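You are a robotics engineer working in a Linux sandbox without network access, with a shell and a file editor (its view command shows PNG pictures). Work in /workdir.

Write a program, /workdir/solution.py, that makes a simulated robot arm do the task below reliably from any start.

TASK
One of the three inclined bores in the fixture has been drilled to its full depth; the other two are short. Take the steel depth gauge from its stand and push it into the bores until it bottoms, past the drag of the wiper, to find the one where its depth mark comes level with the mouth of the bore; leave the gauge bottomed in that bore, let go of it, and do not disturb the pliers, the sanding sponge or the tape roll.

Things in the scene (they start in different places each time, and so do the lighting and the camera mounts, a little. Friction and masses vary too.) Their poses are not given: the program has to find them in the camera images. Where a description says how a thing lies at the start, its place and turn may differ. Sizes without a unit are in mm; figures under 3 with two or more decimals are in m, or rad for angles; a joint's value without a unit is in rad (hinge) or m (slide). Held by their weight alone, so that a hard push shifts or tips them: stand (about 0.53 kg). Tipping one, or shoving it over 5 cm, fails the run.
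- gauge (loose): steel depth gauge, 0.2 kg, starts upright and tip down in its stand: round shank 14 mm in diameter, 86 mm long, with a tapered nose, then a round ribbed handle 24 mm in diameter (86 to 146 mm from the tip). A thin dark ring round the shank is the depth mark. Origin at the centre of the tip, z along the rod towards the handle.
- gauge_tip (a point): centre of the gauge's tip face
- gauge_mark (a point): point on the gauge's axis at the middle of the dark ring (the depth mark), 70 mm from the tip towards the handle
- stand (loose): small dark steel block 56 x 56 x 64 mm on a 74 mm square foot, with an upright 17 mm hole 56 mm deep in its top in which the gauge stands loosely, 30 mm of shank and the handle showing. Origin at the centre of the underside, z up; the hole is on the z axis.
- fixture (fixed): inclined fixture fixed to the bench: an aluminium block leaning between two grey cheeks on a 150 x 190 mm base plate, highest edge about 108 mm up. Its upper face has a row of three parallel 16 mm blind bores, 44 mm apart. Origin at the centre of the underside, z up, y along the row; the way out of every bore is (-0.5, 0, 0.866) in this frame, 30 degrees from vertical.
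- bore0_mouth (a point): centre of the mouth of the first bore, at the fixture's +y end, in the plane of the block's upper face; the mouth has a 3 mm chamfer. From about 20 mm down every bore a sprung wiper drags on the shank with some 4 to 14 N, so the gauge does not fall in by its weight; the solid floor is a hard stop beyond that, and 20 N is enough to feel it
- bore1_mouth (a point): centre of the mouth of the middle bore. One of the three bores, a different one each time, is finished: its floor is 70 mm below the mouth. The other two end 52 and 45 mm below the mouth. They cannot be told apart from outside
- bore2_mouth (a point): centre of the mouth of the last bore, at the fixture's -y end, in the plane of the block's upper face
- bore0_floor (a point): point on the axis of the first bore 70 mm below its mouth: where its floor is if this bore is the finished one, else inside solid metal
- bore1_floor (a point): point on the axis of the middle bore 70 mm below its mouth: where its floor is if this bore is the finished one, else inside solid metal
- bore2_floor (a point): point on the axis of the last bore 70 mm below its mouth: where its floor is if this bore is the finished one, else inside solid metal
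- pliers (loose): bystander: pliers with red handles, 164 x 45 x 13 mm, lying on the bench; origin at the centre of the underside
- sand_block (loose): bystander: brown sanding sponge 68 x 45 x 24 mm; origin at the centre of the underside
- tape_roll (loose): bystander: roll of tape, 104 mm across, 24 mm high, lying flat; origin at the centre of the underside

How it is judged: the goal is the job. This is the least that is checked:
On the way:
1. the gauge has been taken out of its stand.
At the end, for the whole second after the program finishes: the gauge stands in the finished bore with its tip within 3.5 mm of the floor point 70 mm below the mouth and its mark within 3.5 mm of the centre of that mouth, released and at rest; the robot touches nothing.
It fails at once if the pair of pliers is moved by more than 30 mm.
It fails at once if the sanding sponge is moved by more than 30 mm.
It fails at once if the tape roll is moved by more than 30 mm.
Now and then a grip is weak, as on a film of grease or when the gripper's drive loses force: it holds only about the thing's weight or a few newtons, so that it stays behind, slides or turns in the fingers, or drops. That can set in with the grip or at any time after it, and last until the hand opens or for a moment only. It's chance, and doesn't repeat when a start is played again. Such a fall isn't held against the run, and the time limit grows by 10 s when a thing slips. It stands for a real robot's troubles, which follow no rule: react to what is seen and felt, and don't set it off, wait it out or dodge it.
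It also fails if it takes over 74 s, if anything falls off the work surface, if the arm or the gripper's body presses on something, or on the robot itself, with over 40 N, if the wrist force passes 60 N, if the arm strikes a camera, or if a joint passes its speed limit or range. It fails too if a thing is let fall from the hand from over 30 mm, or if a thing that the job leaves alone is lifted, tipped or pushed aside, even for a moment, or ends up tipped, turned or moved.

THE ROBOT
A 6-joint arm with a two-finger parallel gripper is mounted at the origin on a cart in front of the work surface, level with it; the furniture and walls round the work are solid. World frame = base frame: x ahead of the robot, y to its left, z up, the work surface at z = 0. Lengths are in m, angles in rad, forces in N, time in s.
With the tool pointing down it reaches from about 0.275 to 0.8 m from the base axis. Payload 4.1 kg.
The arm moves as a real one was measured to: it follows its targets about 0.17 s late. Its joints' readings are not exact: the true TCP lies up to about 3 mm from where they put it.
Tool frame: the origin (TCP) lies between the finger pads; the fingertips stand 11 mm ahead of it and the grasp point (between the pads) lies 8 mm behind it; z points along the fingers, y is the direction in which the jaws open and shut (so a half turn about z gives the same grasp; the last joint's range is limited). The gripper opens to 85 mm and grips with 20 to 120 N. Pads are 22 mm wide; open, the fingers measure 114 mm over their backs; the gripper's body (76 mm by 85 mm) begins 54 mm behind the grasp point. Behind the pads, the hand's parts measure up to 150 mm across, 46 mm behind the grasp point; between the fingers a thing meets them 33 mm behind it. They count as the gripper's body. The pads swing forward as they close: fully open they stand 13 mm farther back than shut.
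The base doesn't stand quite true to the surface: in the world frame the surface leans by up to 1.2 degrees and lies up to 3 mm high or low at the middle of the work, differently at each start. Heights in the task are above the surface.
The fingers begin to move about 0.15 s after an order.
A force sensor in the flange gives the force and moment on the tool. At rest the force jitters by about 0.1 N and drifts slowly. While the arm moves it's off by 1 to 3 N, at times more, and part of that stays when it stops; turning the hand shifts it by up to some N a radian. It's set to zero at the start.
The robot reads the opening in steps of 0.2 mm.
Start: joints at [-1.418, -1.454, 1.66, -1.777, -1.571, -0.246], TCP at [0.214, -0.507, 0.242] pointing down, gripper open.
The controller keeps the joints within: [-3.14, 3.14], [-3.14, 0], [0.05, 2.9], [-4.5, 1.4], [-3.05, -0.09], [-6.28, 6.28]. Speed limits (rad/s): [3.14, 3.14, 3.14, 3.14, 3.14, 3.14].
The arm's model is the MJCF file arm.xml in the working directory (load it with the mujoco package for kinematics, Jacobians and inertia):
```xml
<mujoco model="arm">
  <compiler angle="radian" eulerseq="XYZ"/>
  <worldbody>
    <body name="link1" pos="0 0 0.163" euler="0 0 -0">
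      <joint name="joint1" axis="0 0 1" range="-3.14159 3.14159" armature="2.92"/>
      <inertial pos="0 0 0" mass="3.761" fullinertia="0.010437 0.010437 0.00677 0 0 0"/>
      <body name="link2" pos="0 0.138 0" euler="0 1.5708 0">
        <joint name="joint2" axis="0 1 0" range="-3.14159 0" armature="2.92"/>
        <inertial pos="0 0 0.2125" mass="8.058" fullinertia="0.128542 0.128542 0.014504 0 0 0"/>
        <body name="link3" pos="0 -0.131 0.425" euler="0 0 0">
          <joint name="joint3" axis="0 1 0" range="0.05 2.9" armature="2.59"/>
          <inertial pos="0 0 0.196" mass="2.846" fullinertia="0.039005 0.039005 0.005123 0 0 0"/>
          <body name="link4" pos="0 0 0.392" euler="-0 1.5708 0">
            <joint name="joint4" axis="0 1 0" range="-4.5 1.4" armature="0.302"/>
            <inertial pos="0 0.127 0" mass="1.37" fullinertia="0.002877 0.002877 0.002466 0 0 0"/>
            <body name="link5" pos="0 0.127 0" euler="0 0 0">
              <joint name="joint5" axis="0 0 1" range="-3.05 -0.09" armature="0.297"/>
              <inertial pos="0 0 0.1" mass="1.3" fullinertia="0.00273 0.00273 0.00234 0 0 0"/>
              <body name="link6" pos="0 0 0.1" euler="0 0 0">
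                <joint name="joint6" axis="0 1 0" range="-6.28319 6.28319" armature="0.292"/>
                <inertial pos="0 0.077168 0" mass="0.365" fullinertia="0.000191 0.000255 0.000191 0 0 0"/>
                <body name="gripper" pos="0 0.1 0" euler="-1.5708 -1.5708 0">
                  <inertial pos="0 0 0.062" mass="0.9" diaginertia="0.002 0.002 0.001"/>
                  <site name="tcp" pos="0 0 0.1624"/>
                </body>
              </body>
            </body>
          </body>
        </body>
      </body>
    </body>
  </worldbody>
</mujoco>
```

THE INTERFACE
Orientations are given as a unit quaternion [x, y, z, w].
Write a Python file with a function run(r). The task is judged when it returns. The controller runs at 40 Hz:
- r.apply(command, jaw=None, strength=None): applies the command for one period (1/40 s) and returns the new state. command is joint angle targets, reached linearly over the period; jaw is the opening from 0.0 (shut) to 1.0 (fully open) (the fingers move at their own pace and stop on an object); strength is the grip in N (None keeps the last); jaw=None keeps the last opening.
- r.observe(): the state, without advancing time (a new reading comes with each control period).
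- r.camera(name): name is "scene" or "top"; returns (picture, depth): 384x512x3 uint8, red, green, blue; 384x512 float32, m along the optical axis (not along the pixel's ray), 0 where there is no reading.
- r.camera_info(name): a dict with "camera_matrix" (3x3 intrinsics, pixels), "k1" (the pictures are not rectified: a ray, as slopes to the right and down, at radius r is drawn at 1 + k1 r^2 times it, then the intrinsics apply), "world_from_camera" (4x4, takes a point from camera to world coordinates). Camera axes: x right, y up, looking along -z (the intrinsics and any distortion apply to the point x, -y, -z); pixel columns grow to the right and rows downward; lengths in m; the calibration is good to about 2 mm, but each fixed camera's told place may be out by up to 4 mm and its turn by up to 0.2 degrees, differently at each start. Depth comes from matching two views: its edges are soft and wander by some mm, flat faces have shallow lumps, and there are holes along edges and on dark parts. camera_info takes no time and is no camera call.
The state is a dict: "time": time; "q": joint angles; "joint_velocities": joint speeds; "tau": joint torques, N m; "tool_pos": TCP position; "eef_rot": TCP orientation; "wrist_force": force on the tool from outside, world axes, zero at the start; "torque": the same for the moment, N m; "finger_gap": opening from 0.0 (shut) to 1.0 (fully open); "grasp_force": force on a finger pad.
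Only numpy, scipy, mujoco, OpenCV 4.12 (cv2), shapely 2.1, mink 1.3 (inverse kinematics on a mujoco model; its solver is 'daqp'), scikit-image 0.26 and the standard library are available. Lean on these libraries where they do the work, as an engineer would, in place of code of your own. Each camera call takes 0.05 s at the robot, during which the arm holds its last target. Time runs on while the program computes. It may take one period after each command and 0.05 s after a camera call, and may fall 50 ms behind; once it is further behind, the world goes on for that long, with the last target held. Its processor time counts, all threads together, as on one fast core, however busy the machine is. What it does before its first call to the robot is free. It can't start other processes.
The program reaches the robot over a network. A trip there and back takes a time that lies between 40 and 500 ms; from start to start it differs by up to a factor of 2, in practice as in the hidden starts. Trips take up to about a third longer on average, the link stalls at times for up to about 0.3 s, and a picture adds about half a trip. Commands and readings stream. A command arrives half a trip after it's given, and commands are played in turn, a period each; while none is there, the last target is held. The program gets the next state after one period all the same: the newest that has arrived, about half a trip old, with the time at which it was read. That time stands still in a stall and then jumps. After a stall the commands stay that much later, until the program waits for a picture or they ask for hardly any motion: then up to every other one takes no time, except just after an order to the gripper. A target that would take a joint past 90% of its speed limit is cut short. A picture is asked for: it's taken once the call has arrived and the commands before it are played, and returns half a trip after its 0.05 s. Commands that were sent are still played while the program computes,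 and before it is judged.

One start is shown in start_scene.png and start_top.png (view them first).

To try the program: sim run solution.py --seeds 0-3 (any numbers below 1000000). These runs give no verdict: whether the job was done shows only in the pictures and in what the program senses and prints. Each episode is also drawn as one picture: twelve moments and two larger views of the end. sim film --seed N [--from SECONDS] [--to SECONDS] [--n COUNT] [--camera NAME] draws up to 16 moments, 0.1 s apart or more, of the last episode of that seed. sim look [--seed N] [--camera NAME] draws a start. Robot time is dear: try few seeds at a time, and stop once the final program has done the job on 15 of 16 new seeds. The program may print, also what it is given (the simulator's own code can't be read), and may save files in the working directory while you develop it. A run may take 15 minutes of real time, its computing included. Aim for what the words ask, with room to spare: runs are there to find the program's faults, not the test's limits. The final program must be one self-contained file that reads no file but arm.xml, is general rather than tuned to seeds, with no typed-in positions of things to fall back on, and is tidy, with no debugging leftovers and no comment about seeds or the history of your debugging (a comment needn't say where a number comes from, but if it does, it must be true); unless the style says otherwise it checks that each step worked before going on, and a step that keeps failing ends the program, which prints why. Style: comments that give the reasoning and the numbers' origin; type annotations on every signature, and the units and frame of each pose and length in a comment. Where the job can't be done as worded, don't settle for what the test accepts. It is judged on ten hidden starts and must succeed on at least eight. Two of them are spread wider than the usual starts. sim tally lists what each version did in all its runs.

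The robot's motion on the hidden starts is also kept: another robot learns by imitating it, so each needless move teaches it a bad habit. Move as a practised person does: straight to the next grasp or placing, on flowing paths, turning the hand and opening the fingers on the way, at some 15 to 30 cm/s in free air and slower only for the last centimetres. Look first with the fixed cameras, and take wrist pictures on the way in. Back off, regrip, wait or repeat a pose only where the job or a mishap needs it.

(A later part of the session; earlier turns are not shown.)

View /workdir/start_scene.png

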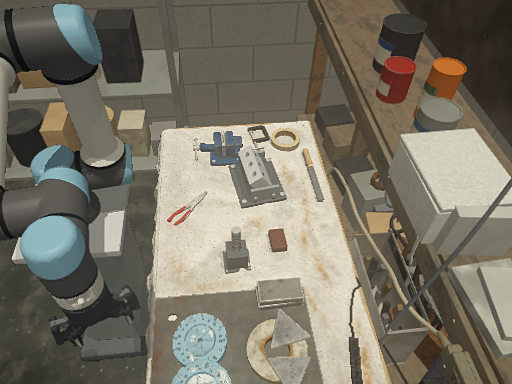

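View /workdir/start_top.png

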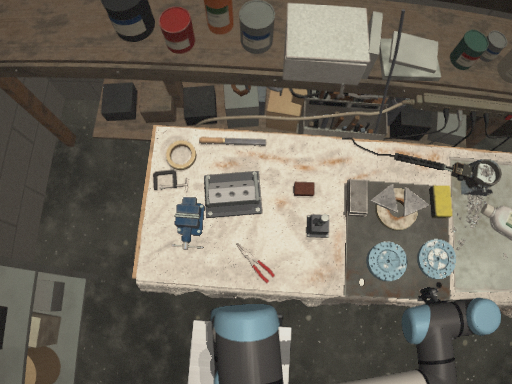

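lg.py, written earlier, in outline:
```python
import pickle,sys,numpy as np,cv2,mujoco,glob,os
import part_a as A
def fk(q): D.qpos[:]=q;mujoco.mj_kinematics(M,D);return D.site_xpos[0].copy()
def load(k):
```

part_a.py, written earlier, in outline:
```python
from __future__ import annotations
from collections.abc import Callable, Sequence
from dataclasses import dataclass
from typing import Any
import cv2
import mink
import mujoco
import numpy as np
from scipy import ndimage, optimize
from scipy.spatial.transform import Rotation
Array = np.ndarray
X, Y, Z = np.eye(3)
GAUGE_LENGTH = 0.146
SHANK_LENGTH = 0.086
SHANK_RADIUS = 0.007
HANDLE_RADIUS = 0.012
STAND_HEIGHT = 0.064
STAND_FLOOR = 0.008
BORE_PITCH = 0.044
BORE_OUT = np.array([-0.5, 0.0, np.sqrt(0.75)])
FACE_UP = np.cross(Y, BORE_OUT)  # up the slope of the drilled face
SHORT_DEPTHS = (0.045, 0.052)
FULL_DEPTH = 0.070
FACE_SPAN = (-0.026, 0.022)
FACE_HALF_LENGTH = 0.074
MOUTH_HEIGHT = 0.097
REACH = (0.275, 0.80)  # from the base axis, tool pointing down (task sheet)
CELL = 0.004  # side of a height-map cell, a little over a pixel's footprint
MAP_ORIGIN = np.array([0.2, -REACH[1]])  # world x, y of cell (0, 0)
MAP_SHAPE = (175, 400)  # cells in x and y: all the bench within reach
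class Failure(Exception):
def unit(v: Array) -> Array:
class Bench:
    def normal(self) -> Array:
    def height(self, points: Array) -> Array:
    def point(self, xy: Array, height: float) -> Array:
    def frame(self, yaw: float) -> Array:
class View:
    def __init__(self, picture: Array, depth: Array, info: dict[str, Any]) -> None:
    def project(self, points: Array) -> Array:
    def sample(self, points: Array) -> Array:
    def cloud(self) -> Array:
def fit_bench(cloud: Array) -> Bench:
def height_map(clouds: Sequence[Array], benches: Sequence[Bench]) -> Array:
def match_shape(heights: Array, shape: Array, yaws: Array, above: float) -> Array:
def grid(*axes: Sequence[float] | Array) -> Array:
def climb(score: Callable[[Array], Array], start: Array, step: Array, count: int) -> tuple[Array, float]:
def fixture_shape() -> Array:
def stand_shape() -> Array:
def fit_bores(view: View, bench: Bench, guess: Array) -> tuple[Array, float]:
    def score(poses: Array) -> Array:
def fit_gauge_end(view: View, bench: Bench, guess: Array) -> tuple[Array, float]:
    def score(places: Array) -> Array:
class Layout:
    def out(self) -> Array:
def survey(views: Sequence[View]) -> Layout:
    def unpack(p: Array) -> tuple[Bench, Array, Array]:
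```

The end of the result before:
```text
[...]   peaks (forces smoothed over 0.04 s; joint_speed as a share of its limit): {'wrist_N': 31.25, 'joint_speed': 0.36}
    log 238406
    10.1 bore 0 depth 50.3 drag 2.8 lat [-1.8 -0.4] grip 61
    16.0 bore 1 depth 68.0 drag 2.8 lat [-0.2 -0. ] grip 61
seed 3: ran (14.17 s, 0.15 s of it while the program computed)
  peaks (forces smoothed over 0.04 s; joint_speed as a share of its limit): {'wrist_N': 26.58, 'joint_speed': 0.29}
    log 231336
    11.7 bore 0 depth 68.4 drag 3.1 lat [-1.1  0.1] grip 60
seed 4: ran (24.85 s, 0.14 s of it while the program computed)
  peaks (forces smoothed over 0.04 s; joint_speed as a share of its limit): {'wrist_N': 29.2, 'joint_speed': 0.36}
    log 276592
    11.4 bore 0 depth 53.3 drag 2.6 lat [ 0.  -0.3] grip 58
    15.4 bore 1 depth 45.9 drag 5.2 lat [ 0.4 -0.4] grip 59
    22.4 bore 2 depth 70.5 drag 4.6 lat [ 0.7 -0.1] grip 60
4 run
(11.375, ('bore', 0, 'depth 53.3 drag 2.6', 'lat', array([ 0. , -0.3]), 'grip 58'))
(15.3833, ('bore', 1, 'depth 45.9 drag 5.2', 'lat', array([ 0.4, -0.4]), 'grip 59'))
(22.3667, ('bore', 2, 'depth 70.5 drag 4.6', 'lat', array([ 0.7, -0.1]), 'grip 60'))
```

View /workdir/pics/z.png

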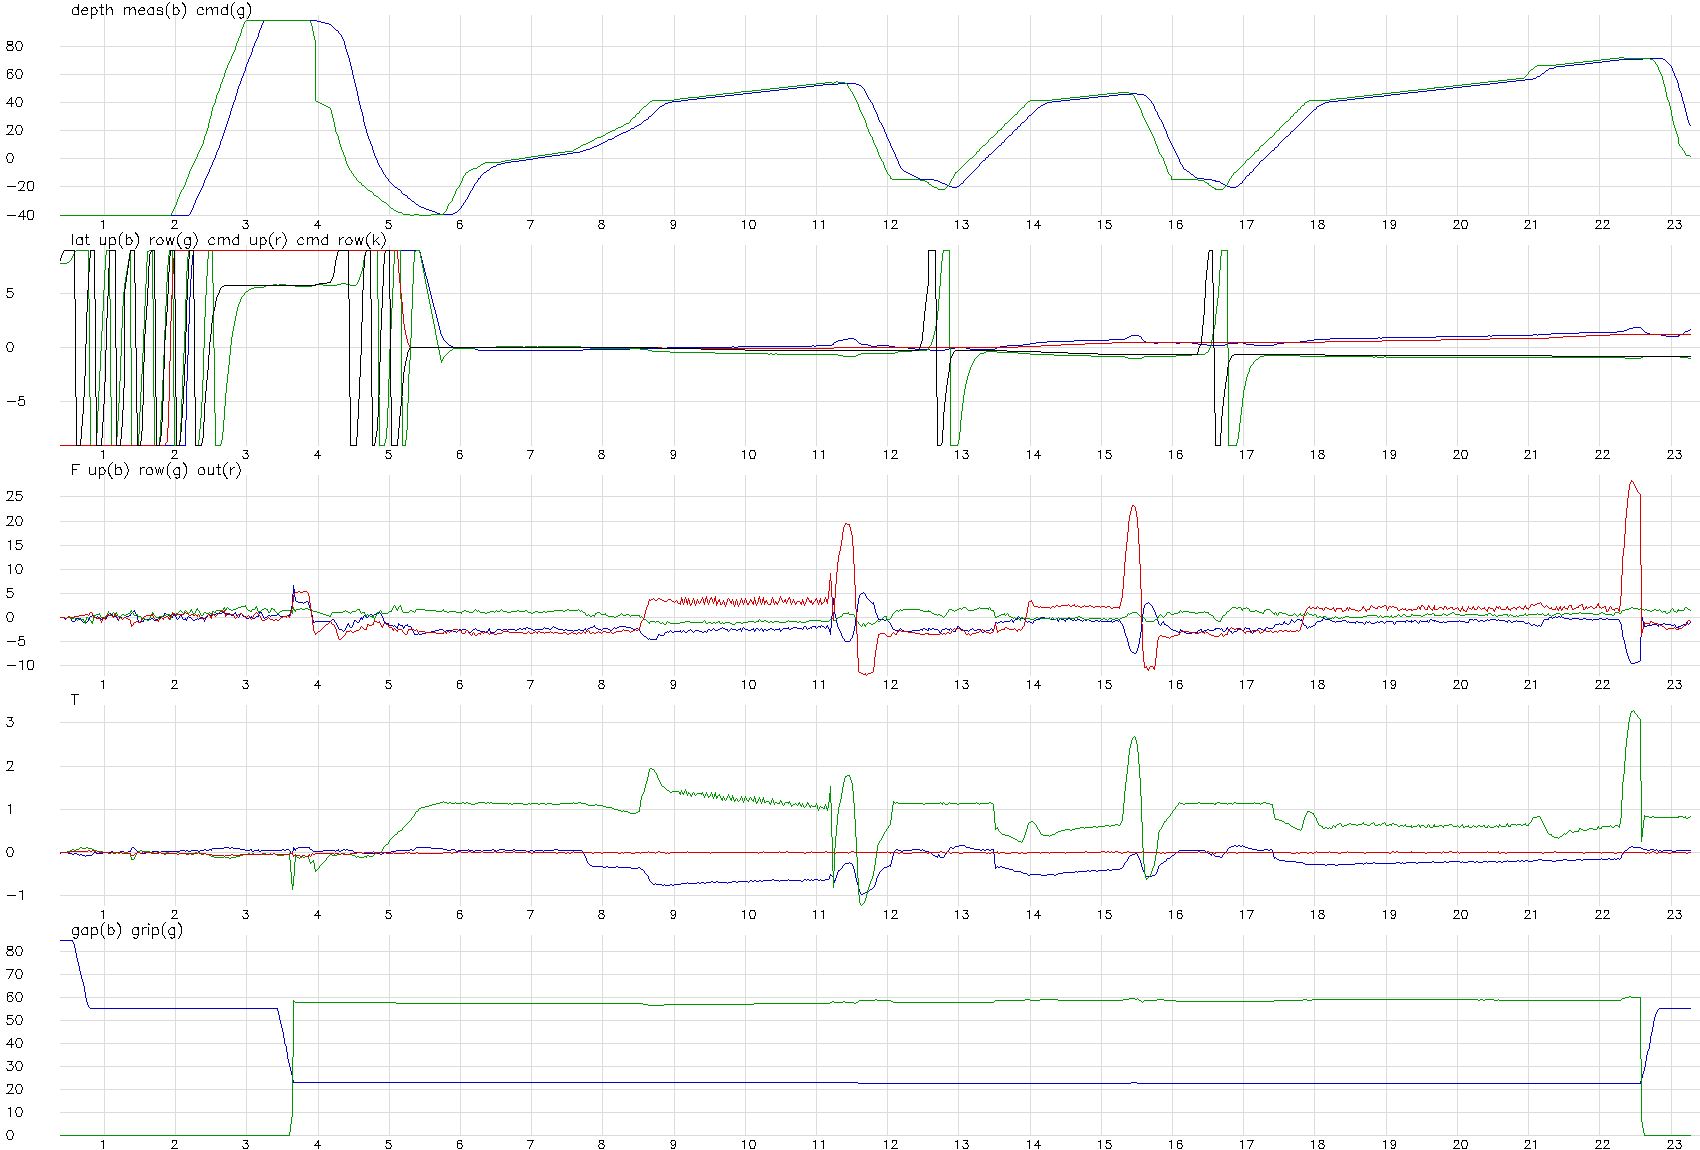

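```bash
cd /workdir; sim run exp2.py --seeds 5-11 | grep -v -e drawn -e printed; mkdir -p keep; cp data/log_2* keep/; rm keep/log_257005.pkl; ls keep
```

```text
seed 5: ran (18.2 s, 0.17 s of it while the program computed)
  peaks (forces smoothed over 0.04 s; joint_speed as a share of its limit): {'wrist_N': 37.2, 'joint_speed': 0.33}
    log 234871
    9.7 bore 0 depth 44.3 drag 3.4 lat [-1.6  0.2] grip 60
    15.7 bore 1 depth 69.0 drag 2.4 lat [-0.4  0.2] grip 61
seed 6: ran (19.57 s, 0.14 s of it while the program computed)
  peaks (forces smoothed over 0.04 s; joint_speed as a share of its limit): {'wrist_N': 35.1, 'joint_speed': 0.31}
    log 262889
    10.3 bore 0 depth 50.2 drag 4.2 lat [-1.8 -0.1] grip 61
    16.9 bore 1 depth 67.9 drag 4.6 lat [-0. -0.] grip 62
seed 7: ran (14.54 s, 0.13 s of it while the program computed)
  peaks (forces smoothed over 0.04 s; joint_speed as a share of its limit): {'wrist_N': 42.79, 'joint_speed': 0.38}
    log 247856
    12.0 bore 0 depth 68.0 drag 2.8 lat [-0.6 -0.1] grip 61
seed 8: ran (18.92 s, 0.13 s of it while the program computed)
  peaks (forces smoothed over 0.04 s; joint_speed as a share of its limit): {'wrist_N': 33.99, 'joint_speed': 0.33}
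    log 242886
    10.3 bore 0 depth 49.7 drag 4.3 lat [-1.4 -0.1] grip 61
    16.4 bore 1 depth 67.5 drag 4.9 lat [-0.2 -0. ] grip 62
seed 9: ran (21.91 s, 0.13 s of it while the program computed)
  peaks (forces smoothed over 0.04 s; joint_speed as a share of its limit): {'wrist_N': 31.69, 'joint_speed': 0.29}
    log 249361
    9.1 bore 0 depth 42.6 drag 3.8 lat [-1.9  0.3] grip 61
    13.3 bore 1 depth 49.4 drag 3.8 lat [-0.7  0.1] grip 61
    19.3 bore 2 depth 67.2 drag 4.0 lat [-0.5  0.2] grip 61
seed 10: ran (19.41 s, 0.13 s of it while the program computed)
  peaks (forces smoothed over 0.04 s; joint_speed as a share of its limit): {'wrist_N': 30.17, 'joint_speed': 0.3}
    log 265807
    10.5 bore 0 depth 50.3 drag 3.6 lat [-0.9  0.1] grip 60
    16.9 bore 1 depth 67.8 drag 3.6 lat [-0.5  0.2] grip 61
seed 11: ran (15.44 s, 0.12 s of it while the program computed)
  peaks (forces smoothed over 0.04 s; joint_speed as a share of its limit): {'wrist_N': 20.46, 'joint_speed': 0.32}
    log 225785
    12.8 bore 0 depth 69.3 drag 3.0 lat [-0.3 -0.1] grip 59
7 run
log_225785.pkl
log_231336.pkl
log_234871.pkl
log_238406.pkl
log_242886.pkl
log_247856.pkl
log_249361.pkl
log_262889.pkl
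log_265807.pkl
log_276592.pkl
log_281410.pkl
```

```bash
cd /workdir; python lg.py 247856 11.3 12.6 2 | cut -c1-110; python - <<'E'
from lg import *
T=[]
for f in sorted(glob.glob('keep/*')):
  log,pics,_=load(f[9:-4])
  for n,i,(im,dep),info,s in pics[2:-1]:
    v=A.View(im,dep,info);c=v.project(s['tool_pos']).astype(int)
    T.append(cv2.resize(np.ascontiguousarray(im[c[1]-20:c[1]+44,c[0]-22:c[0]+42,::-1]),None,fx=4,fy=4,interpolation=cv2.INTER_CUBIC))
T+=[T[0]*0]*7
cv2.imwrite('pics/z2.png',np.vstack([np.hstack(T[i:i+7]) for i in range(0,len(T)-7,7)]))
E
```

View /workdir/pics/z2.png

```text
(12.0333, ('bore', 0, 'depth 68.0 drag 2.8', 'lat', array([-0.6, -0.1]), 'grip 61'))
11.308 [ -0.94 -44.07 -65.55] [ -0.58 -44.08 -66.77] [-3.2 -1.2  2.5] [-0.07  1.59  0.01] 22.6 59
11.358 [ -0.94 -44.07 -66.07] [ -0.58 -44.08 -67.37] [-3.2 -1.   2.6] [-0.06  1.6  -0.01] 22.6 59
11.367 [ -0.94 -44.06 -66.14] [ -0.58 -44.08 -67.75] [-3.3 -1.1  2.1] [-0.06  1.58 -0.01] 22.6 59
11.367 [ -0.94 -44.06 -66.14] [ -0.58 -44.08 -67.75] [-3.3 -1.1  2.1] [-0.06  1.58 -0.01] 22.6 59
11.367 [ -0.94 -44.06 -66.14] [ -0.58 -44.08 -67.75] [-3.3 -1.1  2.1] [-0.06  1.58 -0.01] 22.6 59
11.367 [ -0.94 -44.06 -66.14] [ -0.58 -44.08 -67.75] [-3.3 -1.1  2.1] [-0.06  1.58 -0.01] 22.6 59
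11.367 [ -0.94 -44.06 -66.14] [ -0.58 -44.08 -67.75] [-3.3 -1.1  2.1] [-0.06  1.58 -0.01] 22.6 59
11.658 [ -0.93 -44.07 -67.4 ] [ -0.58 -44.08 -68.37] [-3.1 -1.3  2.7] [-0.04  1.63  0.  ] 22.6 59
11.708 [ -0.93 -44.06 -67.45] [ -0.58 -44.08 -69.04] [-3.2 -1.1  2.1] [-0.04  1.62  0.01] 22.6 59
11.758 [ -0.93 -44.06 -67.56] [ -0.58 -44.08 -69.11] [-3.1 -1.3  2.8] [-0.03  1.63  0.01] 22.6 59
11.808 [ -0.93 -44.05 -67.68] [ -0.58 -44.08 -69.23] [-3.3 -1.2  2.6] [-0.04  1.62  0.  ] 22.6 59
11.858 [ -0.93 -44.05 -67.77] [ -0.58 -44.08 -69.33] [-3.2 -0.9  2.1] [-0.02  1.58  0.01] 22.6 59
11.908 [ -0.92 -44.06 -68.01] [ -0.58 -44.08 -69.47] [-3.5 -0.8  3. ] [-0.01  1.68 -0.01] 22.6 59
11.925 [ -0.92 -44.06 -68.13] [ -0.59 -44.08 -69.69] [-4.1 -0.8  6.8] [ 0.03  1.87 -0.01] 22.6 59
11.925 [ -0.92 -44.06 -68.13] [ -0.6  -44.08 -69.69] [-4.1 -0.8  6.8] [ 0.03  1.87 -0.01] 22.6 59
12.058 [ -0.49 -44.24 -68.42] [ -0.6  -44.08 -69.69] [-10.6   0.4  29.9] [ 0.43  4.15 -0.  ] 22.6 61
12.100 [ -0.39 -44.26 -68.47] [ -0.6  -44.08 -69.69] [-11.6   0.5  33.9] [0.46 4.53 0.01] 22.6 62
12.158 [ -0.26 -44.31 -68.52] [ -0.6  -44.08 -69.69] [-12.6   0.7  38.9] [0.56 5.   0.  ] 22.6 62
12.208 [ -0.19 -44.33 -68.55] [ -0.6  -44.08 -69.69] [-13.5   0.9  41.7] [0.62 5.28 0.02] 22.6 63
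12.258 [ -0.15 -44.34 -68.57] [ -0.6  -44.08 -69.69] [-13.9   0.9  42.8] [ 0.65  5.44 -0.01] 22.6 63
12.308 [ -0.37 -44.15 -69.03] [ -0.6  -44.08 -69.69] [-0.6 -0.6  1.2] [0.01 0.84 0.  ] 27.4 0
12.358 [ -0.48 -44.09 -69.4 ] [ -0.6  -44.08 -69.69] [-0.6 -1.2  1.5] [-0.05  0.81 -0.  ] 34.6 0
12.392 [ -0.53 -44.09 -69.53] [ -0.6  -44.08 -68.61] [-0.6 -0.8  1.9] [-0.03  0.82 -0.02] 39.6 0
12.458 [ -0.58 -44.09 -69.63] [ -0.6  -44.08 -65.44] [-0.7 -1.   1.7] [-0.06  0.82 -0.01] 49.5 0
12.508 [ -0.6  -44.09 -69.64] [ -0.6  -44.08 -60.16] [-0.6 -1.   1.9] [-0.04  0.8  -0.01] 54.7 0
12.550 [ -0.66 -44.14 -69.45] [ -0.6  -44.08 -52.75] [-0.8 -0.8  1.2] [-0.04  0.82  0.01] 55.0 0
```

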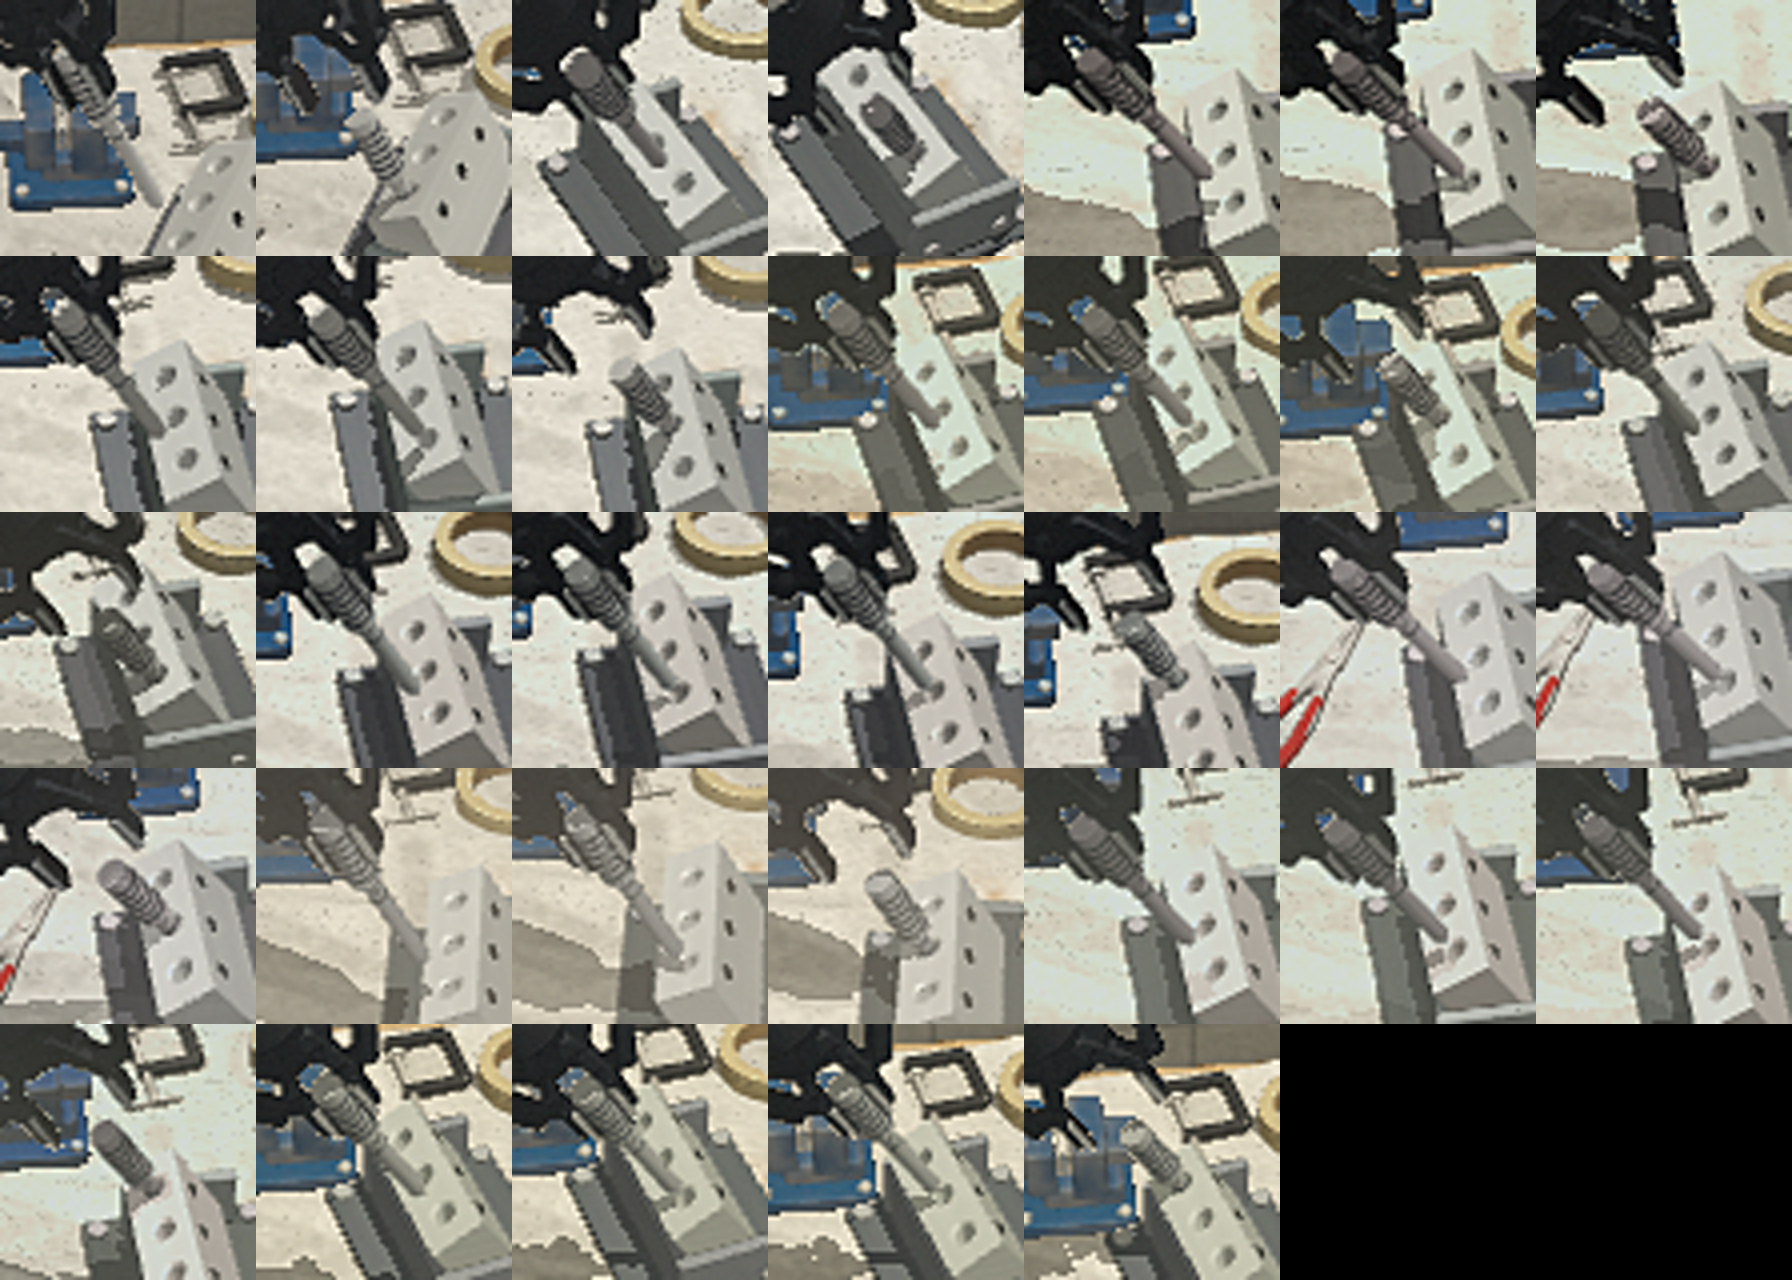

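```bash
cd /workdir; cat > cases.py <<'E'
from lg import *
from scipy.spatial.transform import Rotation as Ro
C=[]
for f in sorted(glob.glob('keep/*')):
  log,pics,msg=load(f[9:-4]);V=[A.View(*p[2],p[3]) for p in pics[:2]];L=A.survey(V)
  d=float(msg[-1][1][2].split()[1])/1e3-.07
  for k,(n,i,(im,dep),info,s) in enumerate(pics[2:-1]):
    v=A.View(im,dep,info);v.matrix=v.matrix.copy();v.matrix[:2,2]+=L.shifts[1];R=Ro.from_quat(s['eef_rot']).as_matrix()
    if s['finger_gap']<.4: C.append(('hand',f,v,L,s['tool_pos']+.112*R[:,2],R,d))
    else: C.append(('bore',f,v,L,L.mouth+(msg[-1][1][1]-1)*.044*L.fixture[:,1]-.07*L.out,R,d))
pickle.dump(C,open('cases.pkl','wb'))
T=[]
for kind,f,v,L,tip,R,d in C:
    ax=-R[:,2];side=A.unit(np.cross(ax,v.origin-tip));fr=np.cross(side,ax)
    a,b=np.meshgrid(np.arange(-.015,.165,.0003),np.arange(-.018,.018,.0003),indexing='ij')
    T.append(v.sample(tip+a[...,None]*ax+b[...,None]*side)[::-1])
T+=[T[0]*0]*14
cv2.imwrite('pics/z2.png',np.vstack([np.hstack(T[i:i+14]) for i in range(0,len(T)-14,14)]))
E
python cases.py
```

View /workdir/pics/z2.png

```text
[ WARN:0@2.897] global loadsave.cpp:1063 imwrite_ Unsupported depth image for selected encoder is fallbacked to CV_8U.
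```

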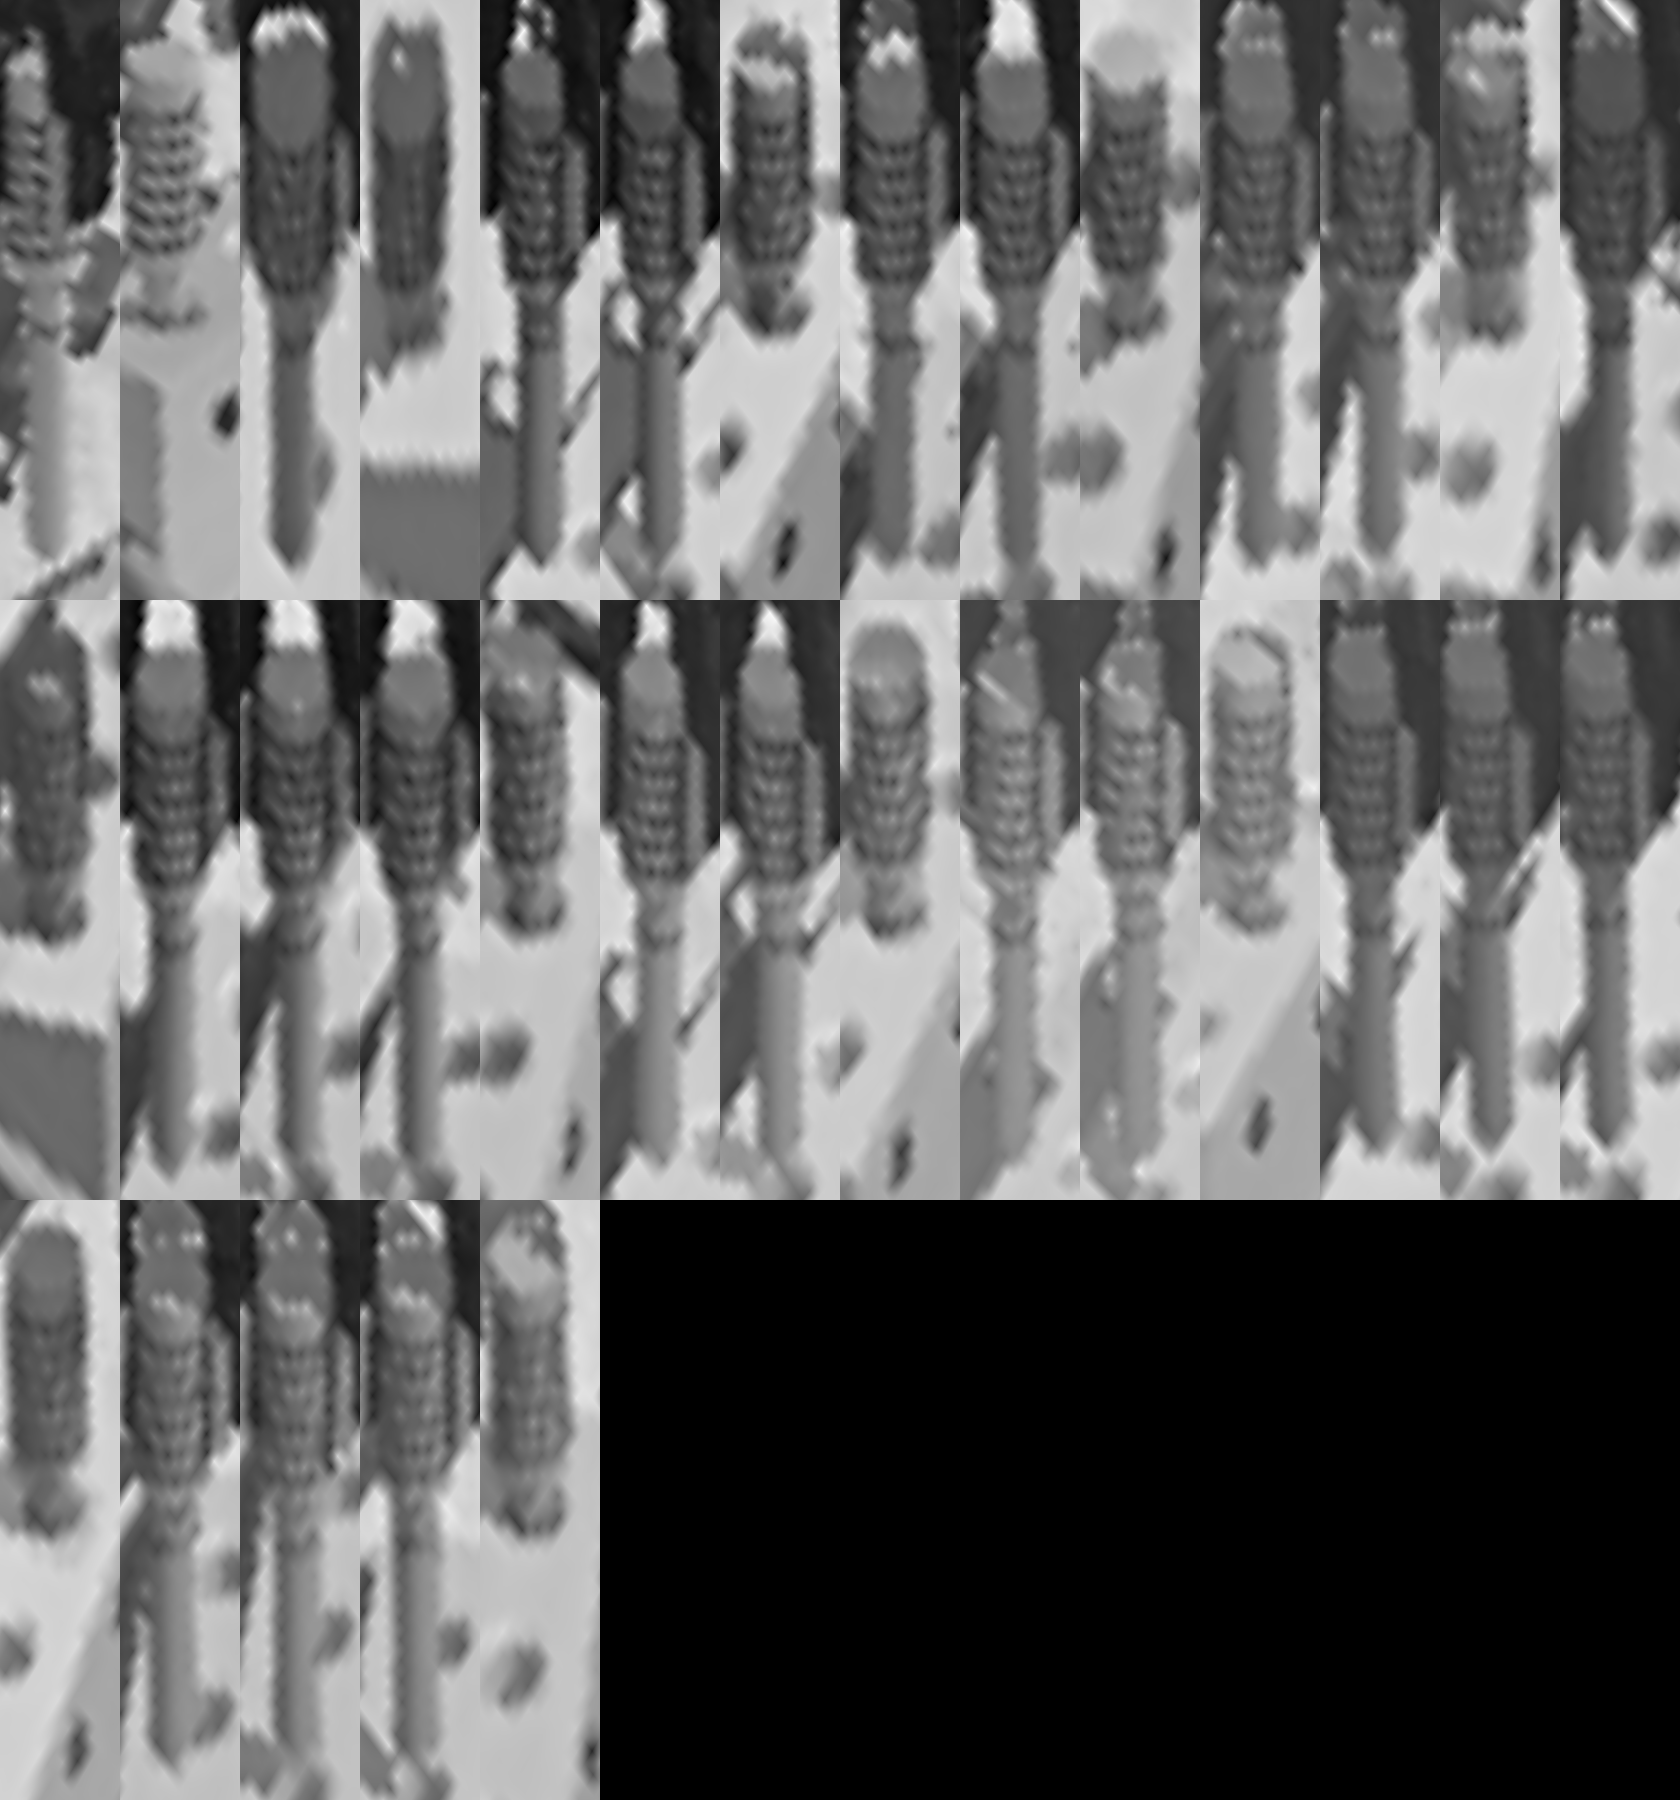

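```bash
cd /workdir; cat > part_g.py <<'E'


def gauge_score(view: View, tips: Array, axes: Array, buried: Array | float = 0.0) -> Array:
    """How well gauges at world tips, along unit axes towards the handle, fit a picture.

    Outline contrast of either sign counts, as the background may be lighter or
    darker. The first `buried` metres of each gauge are in a hole and left out.
    """
    sight = view.origin - tips
    sight /= np.linalg.norm(sight, axis=1, keepdims=True)
    side = np.cross(axes, sight)
    sine = np.linalg.norm(side, axis=1, keepdims=True)
    side /= sine
    cosine = (axes * sight).sum(axis=1, keepdims=True)
    along = np.cross(sight, side)  # the axis as the camera sees it

    # Outline points as (distance from the tip, radius, angle round the rim from
    # the side); away from the sides they trace the ends' elliptical arcs.
    outline = np.vstack([
        grid(np.linspace(0.012, 0.072, 7), [SHANK_RADIUS], [0, np.pi]),
        grid(np.linspace(0.090, 0.142, 6), [HANDLE_RADIUS], [0, np.pi]),
        grid([0.0], [TIP_RADIUS], np.radians([-30, -60, -90, -120, -150])),
        grid([0.004], [0.005], np.radians([-20, -160])),
        grid([SHANK_LENGTH], [HANDLE_RADIUS], np.radians([-25, -45, -135, -155])),
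        grid([GAUGE_LENGTH], [HANDLE_RADIUS], np.radians([45, 75, 105, 135])),
    ])
    length, radius, angle = outline.T

    def grey(across: Array, lengthwise: Array) -> Array:
        return view.sample(tips[:, None] + across[..., None] * side[:, None] + lengthwise[..., None] * along[:, None])

    across = radius * np.cos(angle) + 0 * sine
    lengthwise = length * sine + radius * np.sin(angle) * np.abs(cosine)
    dx, dy = 0.002 * np.cos(angle), 0.002 * np.sin(angle)
    step = grey(across - dx, lengthwise - dy) - grey(across + dx, lengthwise + dy)
    contrast = np.sqrt(np.abs(step) + 4) - 2
    shown = length >= np.reshape(buried, (-1, 1)) + 0 * sine
    score = (contrast * shown).sum(axis=1) / shown.sum(axis=1)

    # In any light the ribs are darker than the plain steel at either end of them.
    def band(start: float, end: float, r: float) -> Array:
        spots = grid([-0.003, 0.003], np.linspace(start, end, 5))
        return grey(spots[:, 0] + 0 * sine, spots[:, 1] * sine - r * cosine).mean(axis=1)

    low = band(0.074, 0.080, SHANK_RADIUS) / (band(0.090, 0.104, HANDLE_RADIUS) + 1)
    high = band(0.140, 0.150, HANDLE_RADIUS) / (band(0.120, 0.134, HANDLE_RADIUS) + 1)
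    return score + W * (np.clip(low, 0.7, 1.3) + np.clip(high, 0.7, 1.3) - 2)
E
cat > tg.py <<'E'
import pickle,sys,time
from part_a import *
TIP_RADIUS=.003;W=float(sys.argv[1])
exec(open('part_g.py').read())
C=pickle.load(open('cases.pkl','rb'))
for kind,f,v,L,tip,R,d in C:
    t=time.process_time()
    if kind=='hand':
        P=grid(np.arange(-.014,.046,.002),np.radians(np.arange(-20,21,2)),np.arange(-.004,.0041,.002))
        ax=-(np.cos(P[:,1:2])*R[:,2]+np.sin(P[:,1:2])*R[:,0]);g=tip-.12*R[:,2]
        s=gauge_score(v,g-ax*(.12+P[:,:1])+P[:,2:]*R[:,1],ax)
    else:
        P=grid(np.arange(-.06,.01,.002),[0],np.arange(-.004,.0041,.002));ax=np.tile(L.out,(len(P),1))
        s=gauge_score(v,tip-ax*P[:,:1]+P[:,2:]*R[:,1],ax,.07+P[:,0])
    b=P[s.argmax()];far=(abs(P[:,0])>.007)|(abs(P[:,1])>.08)
    print(kind,f[9:-4],'s %.0f piv %.0f side %.0f'%(b[0]*1e3,np.degrees(b[1]),b[2]*1e3),'truth %.1f'%(-d*1e3*(kind=='hand')),'near %.2f far %.2f'%(s[~far].max(),s[far].max()),(P[far][s[far].argmax()]*[1e3,57.3,1e3]).round(),'%.2f'%(time.process_time()-t))
E
python tg.py 3; python tg.py 0 | awk '{print $12-$14}' | xargs
```

```text
hand 225785 s 0 piv -20 side -4 truth 0.7 near 4.30 far 4.40 [  0. -20.  -4.] 0.06
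bore 225785 s -8 piv 0 side 4 truth 0.0 near 4.57 far 5.57 [-8.  0.  4.] 0.00
hand 231336 s -8 piv 4 side 2 truth 1.6 near 7.54 far 8.03 [-8.  4.  2.] 0.05
bore 231336 s -8 piv 0 side 4 truth 0.0 near 7.36 far 8.49 [-8.  0.  4.] 0.00
hand 234871 s -6 piv 4 side -2 truth 1.0 near 7.61 far 7.45 [-8.  4. -2.] 0.05
hand 234871 s -8 piv 4 side -2 truth 1.0 near 6.34 far 6.65 [-8.  4. -2.] 0.05
bore 234871 s -12 piv 0 side 2 truth 0.0 near 6.87 far 7.67 [-12.   0.   2.] 0.00
hand 238406 s -6 piv 4 side 2 truth 2.0 near 7.53 far 7.18 [-8.  6.  2.] 0.05
hand 238406 s -2 piv 2 side 0 truth 2.0 near 6.82 far 6.44 [-8.  6. -2.] 0.05
bore 238406 s -8 piv 0 side 4 truth 0.0 near 6.73 far 7.34 [-8.  0.  4.] 0.00
hand 242886 s -8 piv 6 side -2 truth 2.5 near 5.80 far 6.00 [-8.  6. -2.] 0.05
hand 242886 s -10 piv 4 side -2 truth 2.5 near 5.92 far 5.96 [-10.   4.  -2.] 0.05
bore 242886 s -10 piv 0 side 2 truth 0.0 near 5.59 far 6.92 [-10.   0.   2.] 0.00
hand 247856 s -8 piv 6 side 2 truth 2.0 near 6.46 far 6.46 [-8.  6.  2.] 0.05
bore 247856 s -10 piv 0 side 2 truth 0.0 near 4.82 far 6.07 [-10.   0.   2.] 0.00
hand 249361 s -6 piv 6 side 2 truth 2.8 near 7.22 far 7.25 [-6.  6.  2.] 0.05
hand 249361 s -6 piv 2 side 2 truth 2.8 near 6.42 far 6.39 [-10.   4.   4.] 0.05
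hand 249361 s -14 piv 20 side 4 truth 2.8 near 6.67 far 6.68 [-14.  20.   4.] 0.07
bore 249361 s -10 piv 0 side 4 truth 0.0 near 6.49 far 7.31 [-10.   0.   4.] 0.01
hand 262889 s -8 piv 4 side -2 truth 2.1 near 6.47 far 6.62 [-8.  4. -2.] 0.07
hand 262889 s -8 piv 4 side -2 truth 2.1 near 5.88 far 5.98 [-8.  4. -2.] 0.05
bore 262889 s -12 piv 0 side 4 truth 0.0 near 5.40 far 6.73 [-12.   0.   4.] 0.00
hand 265807 s -6 piv -4 side 4 truth 2.2 near 4.72 far 4.71 [-8. -4.  4.] 0.06
hand 265807 s -10 piv -4 side 0 truth 2.2 near 4.62 far 4.85 [-10.  -4.   0.] 0.06
bore 265807 s -12 piv 0 side 4 truth 0.0 near 5.10 far 5.73 [-12.   0.   4.] 0.00
hand 276592 s -8 piv 2 side 2 truth -0.5 near 5.69 far 5.79 [-8.  2.  2.] 0.06
hand 276592 s -8 piv 4 side 2 truth -0.5 near 5.38 far 5.78 [-8.  4.  2.] 0.06
hand 276592 s -10 piv 4 side 2 truth -0.5 near 6.34 far 6.68 [-10.   4.   2.] 0.06
bore 276592 s -12 piv 0 side 4 truth -0.0 near 6.62 far 7.58 [-12.   0.   4.] 0.00
hand 281410 s -6 piv 4 side 2 truth 1.2 near 5.48 far 5.40 [-8.  4.  2.] 0.06
hand 281410 s -6 piv 2 side 0 truth 1.2 near 5.48 far 5.40 [-6. 10.  4.] 0.06
hand 281410 s -8 piv 4 side 0 truth 1.2 near 6.41 far 6.57 [-8.  4.  0.] 0.06
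bore 281410 s -14 piv 0 side 4 truth 0.0 near 5.93 far 6.47 [-14.   0.   4.] 0.00
0.19 -0.78 -0.3 -0.62 0.61 0.04 -0.42 0.55 0.7 -0.17 0.04 0.17 -0.65 0.03 -0.46 0.01 0.3 0.46 -0.45 -0.14 -0.07 -0.72 0.18 -0.03 -0.56 0.05 0.01 0.11 -0.57 0.02 -0.33 -0.09 -0.11
```

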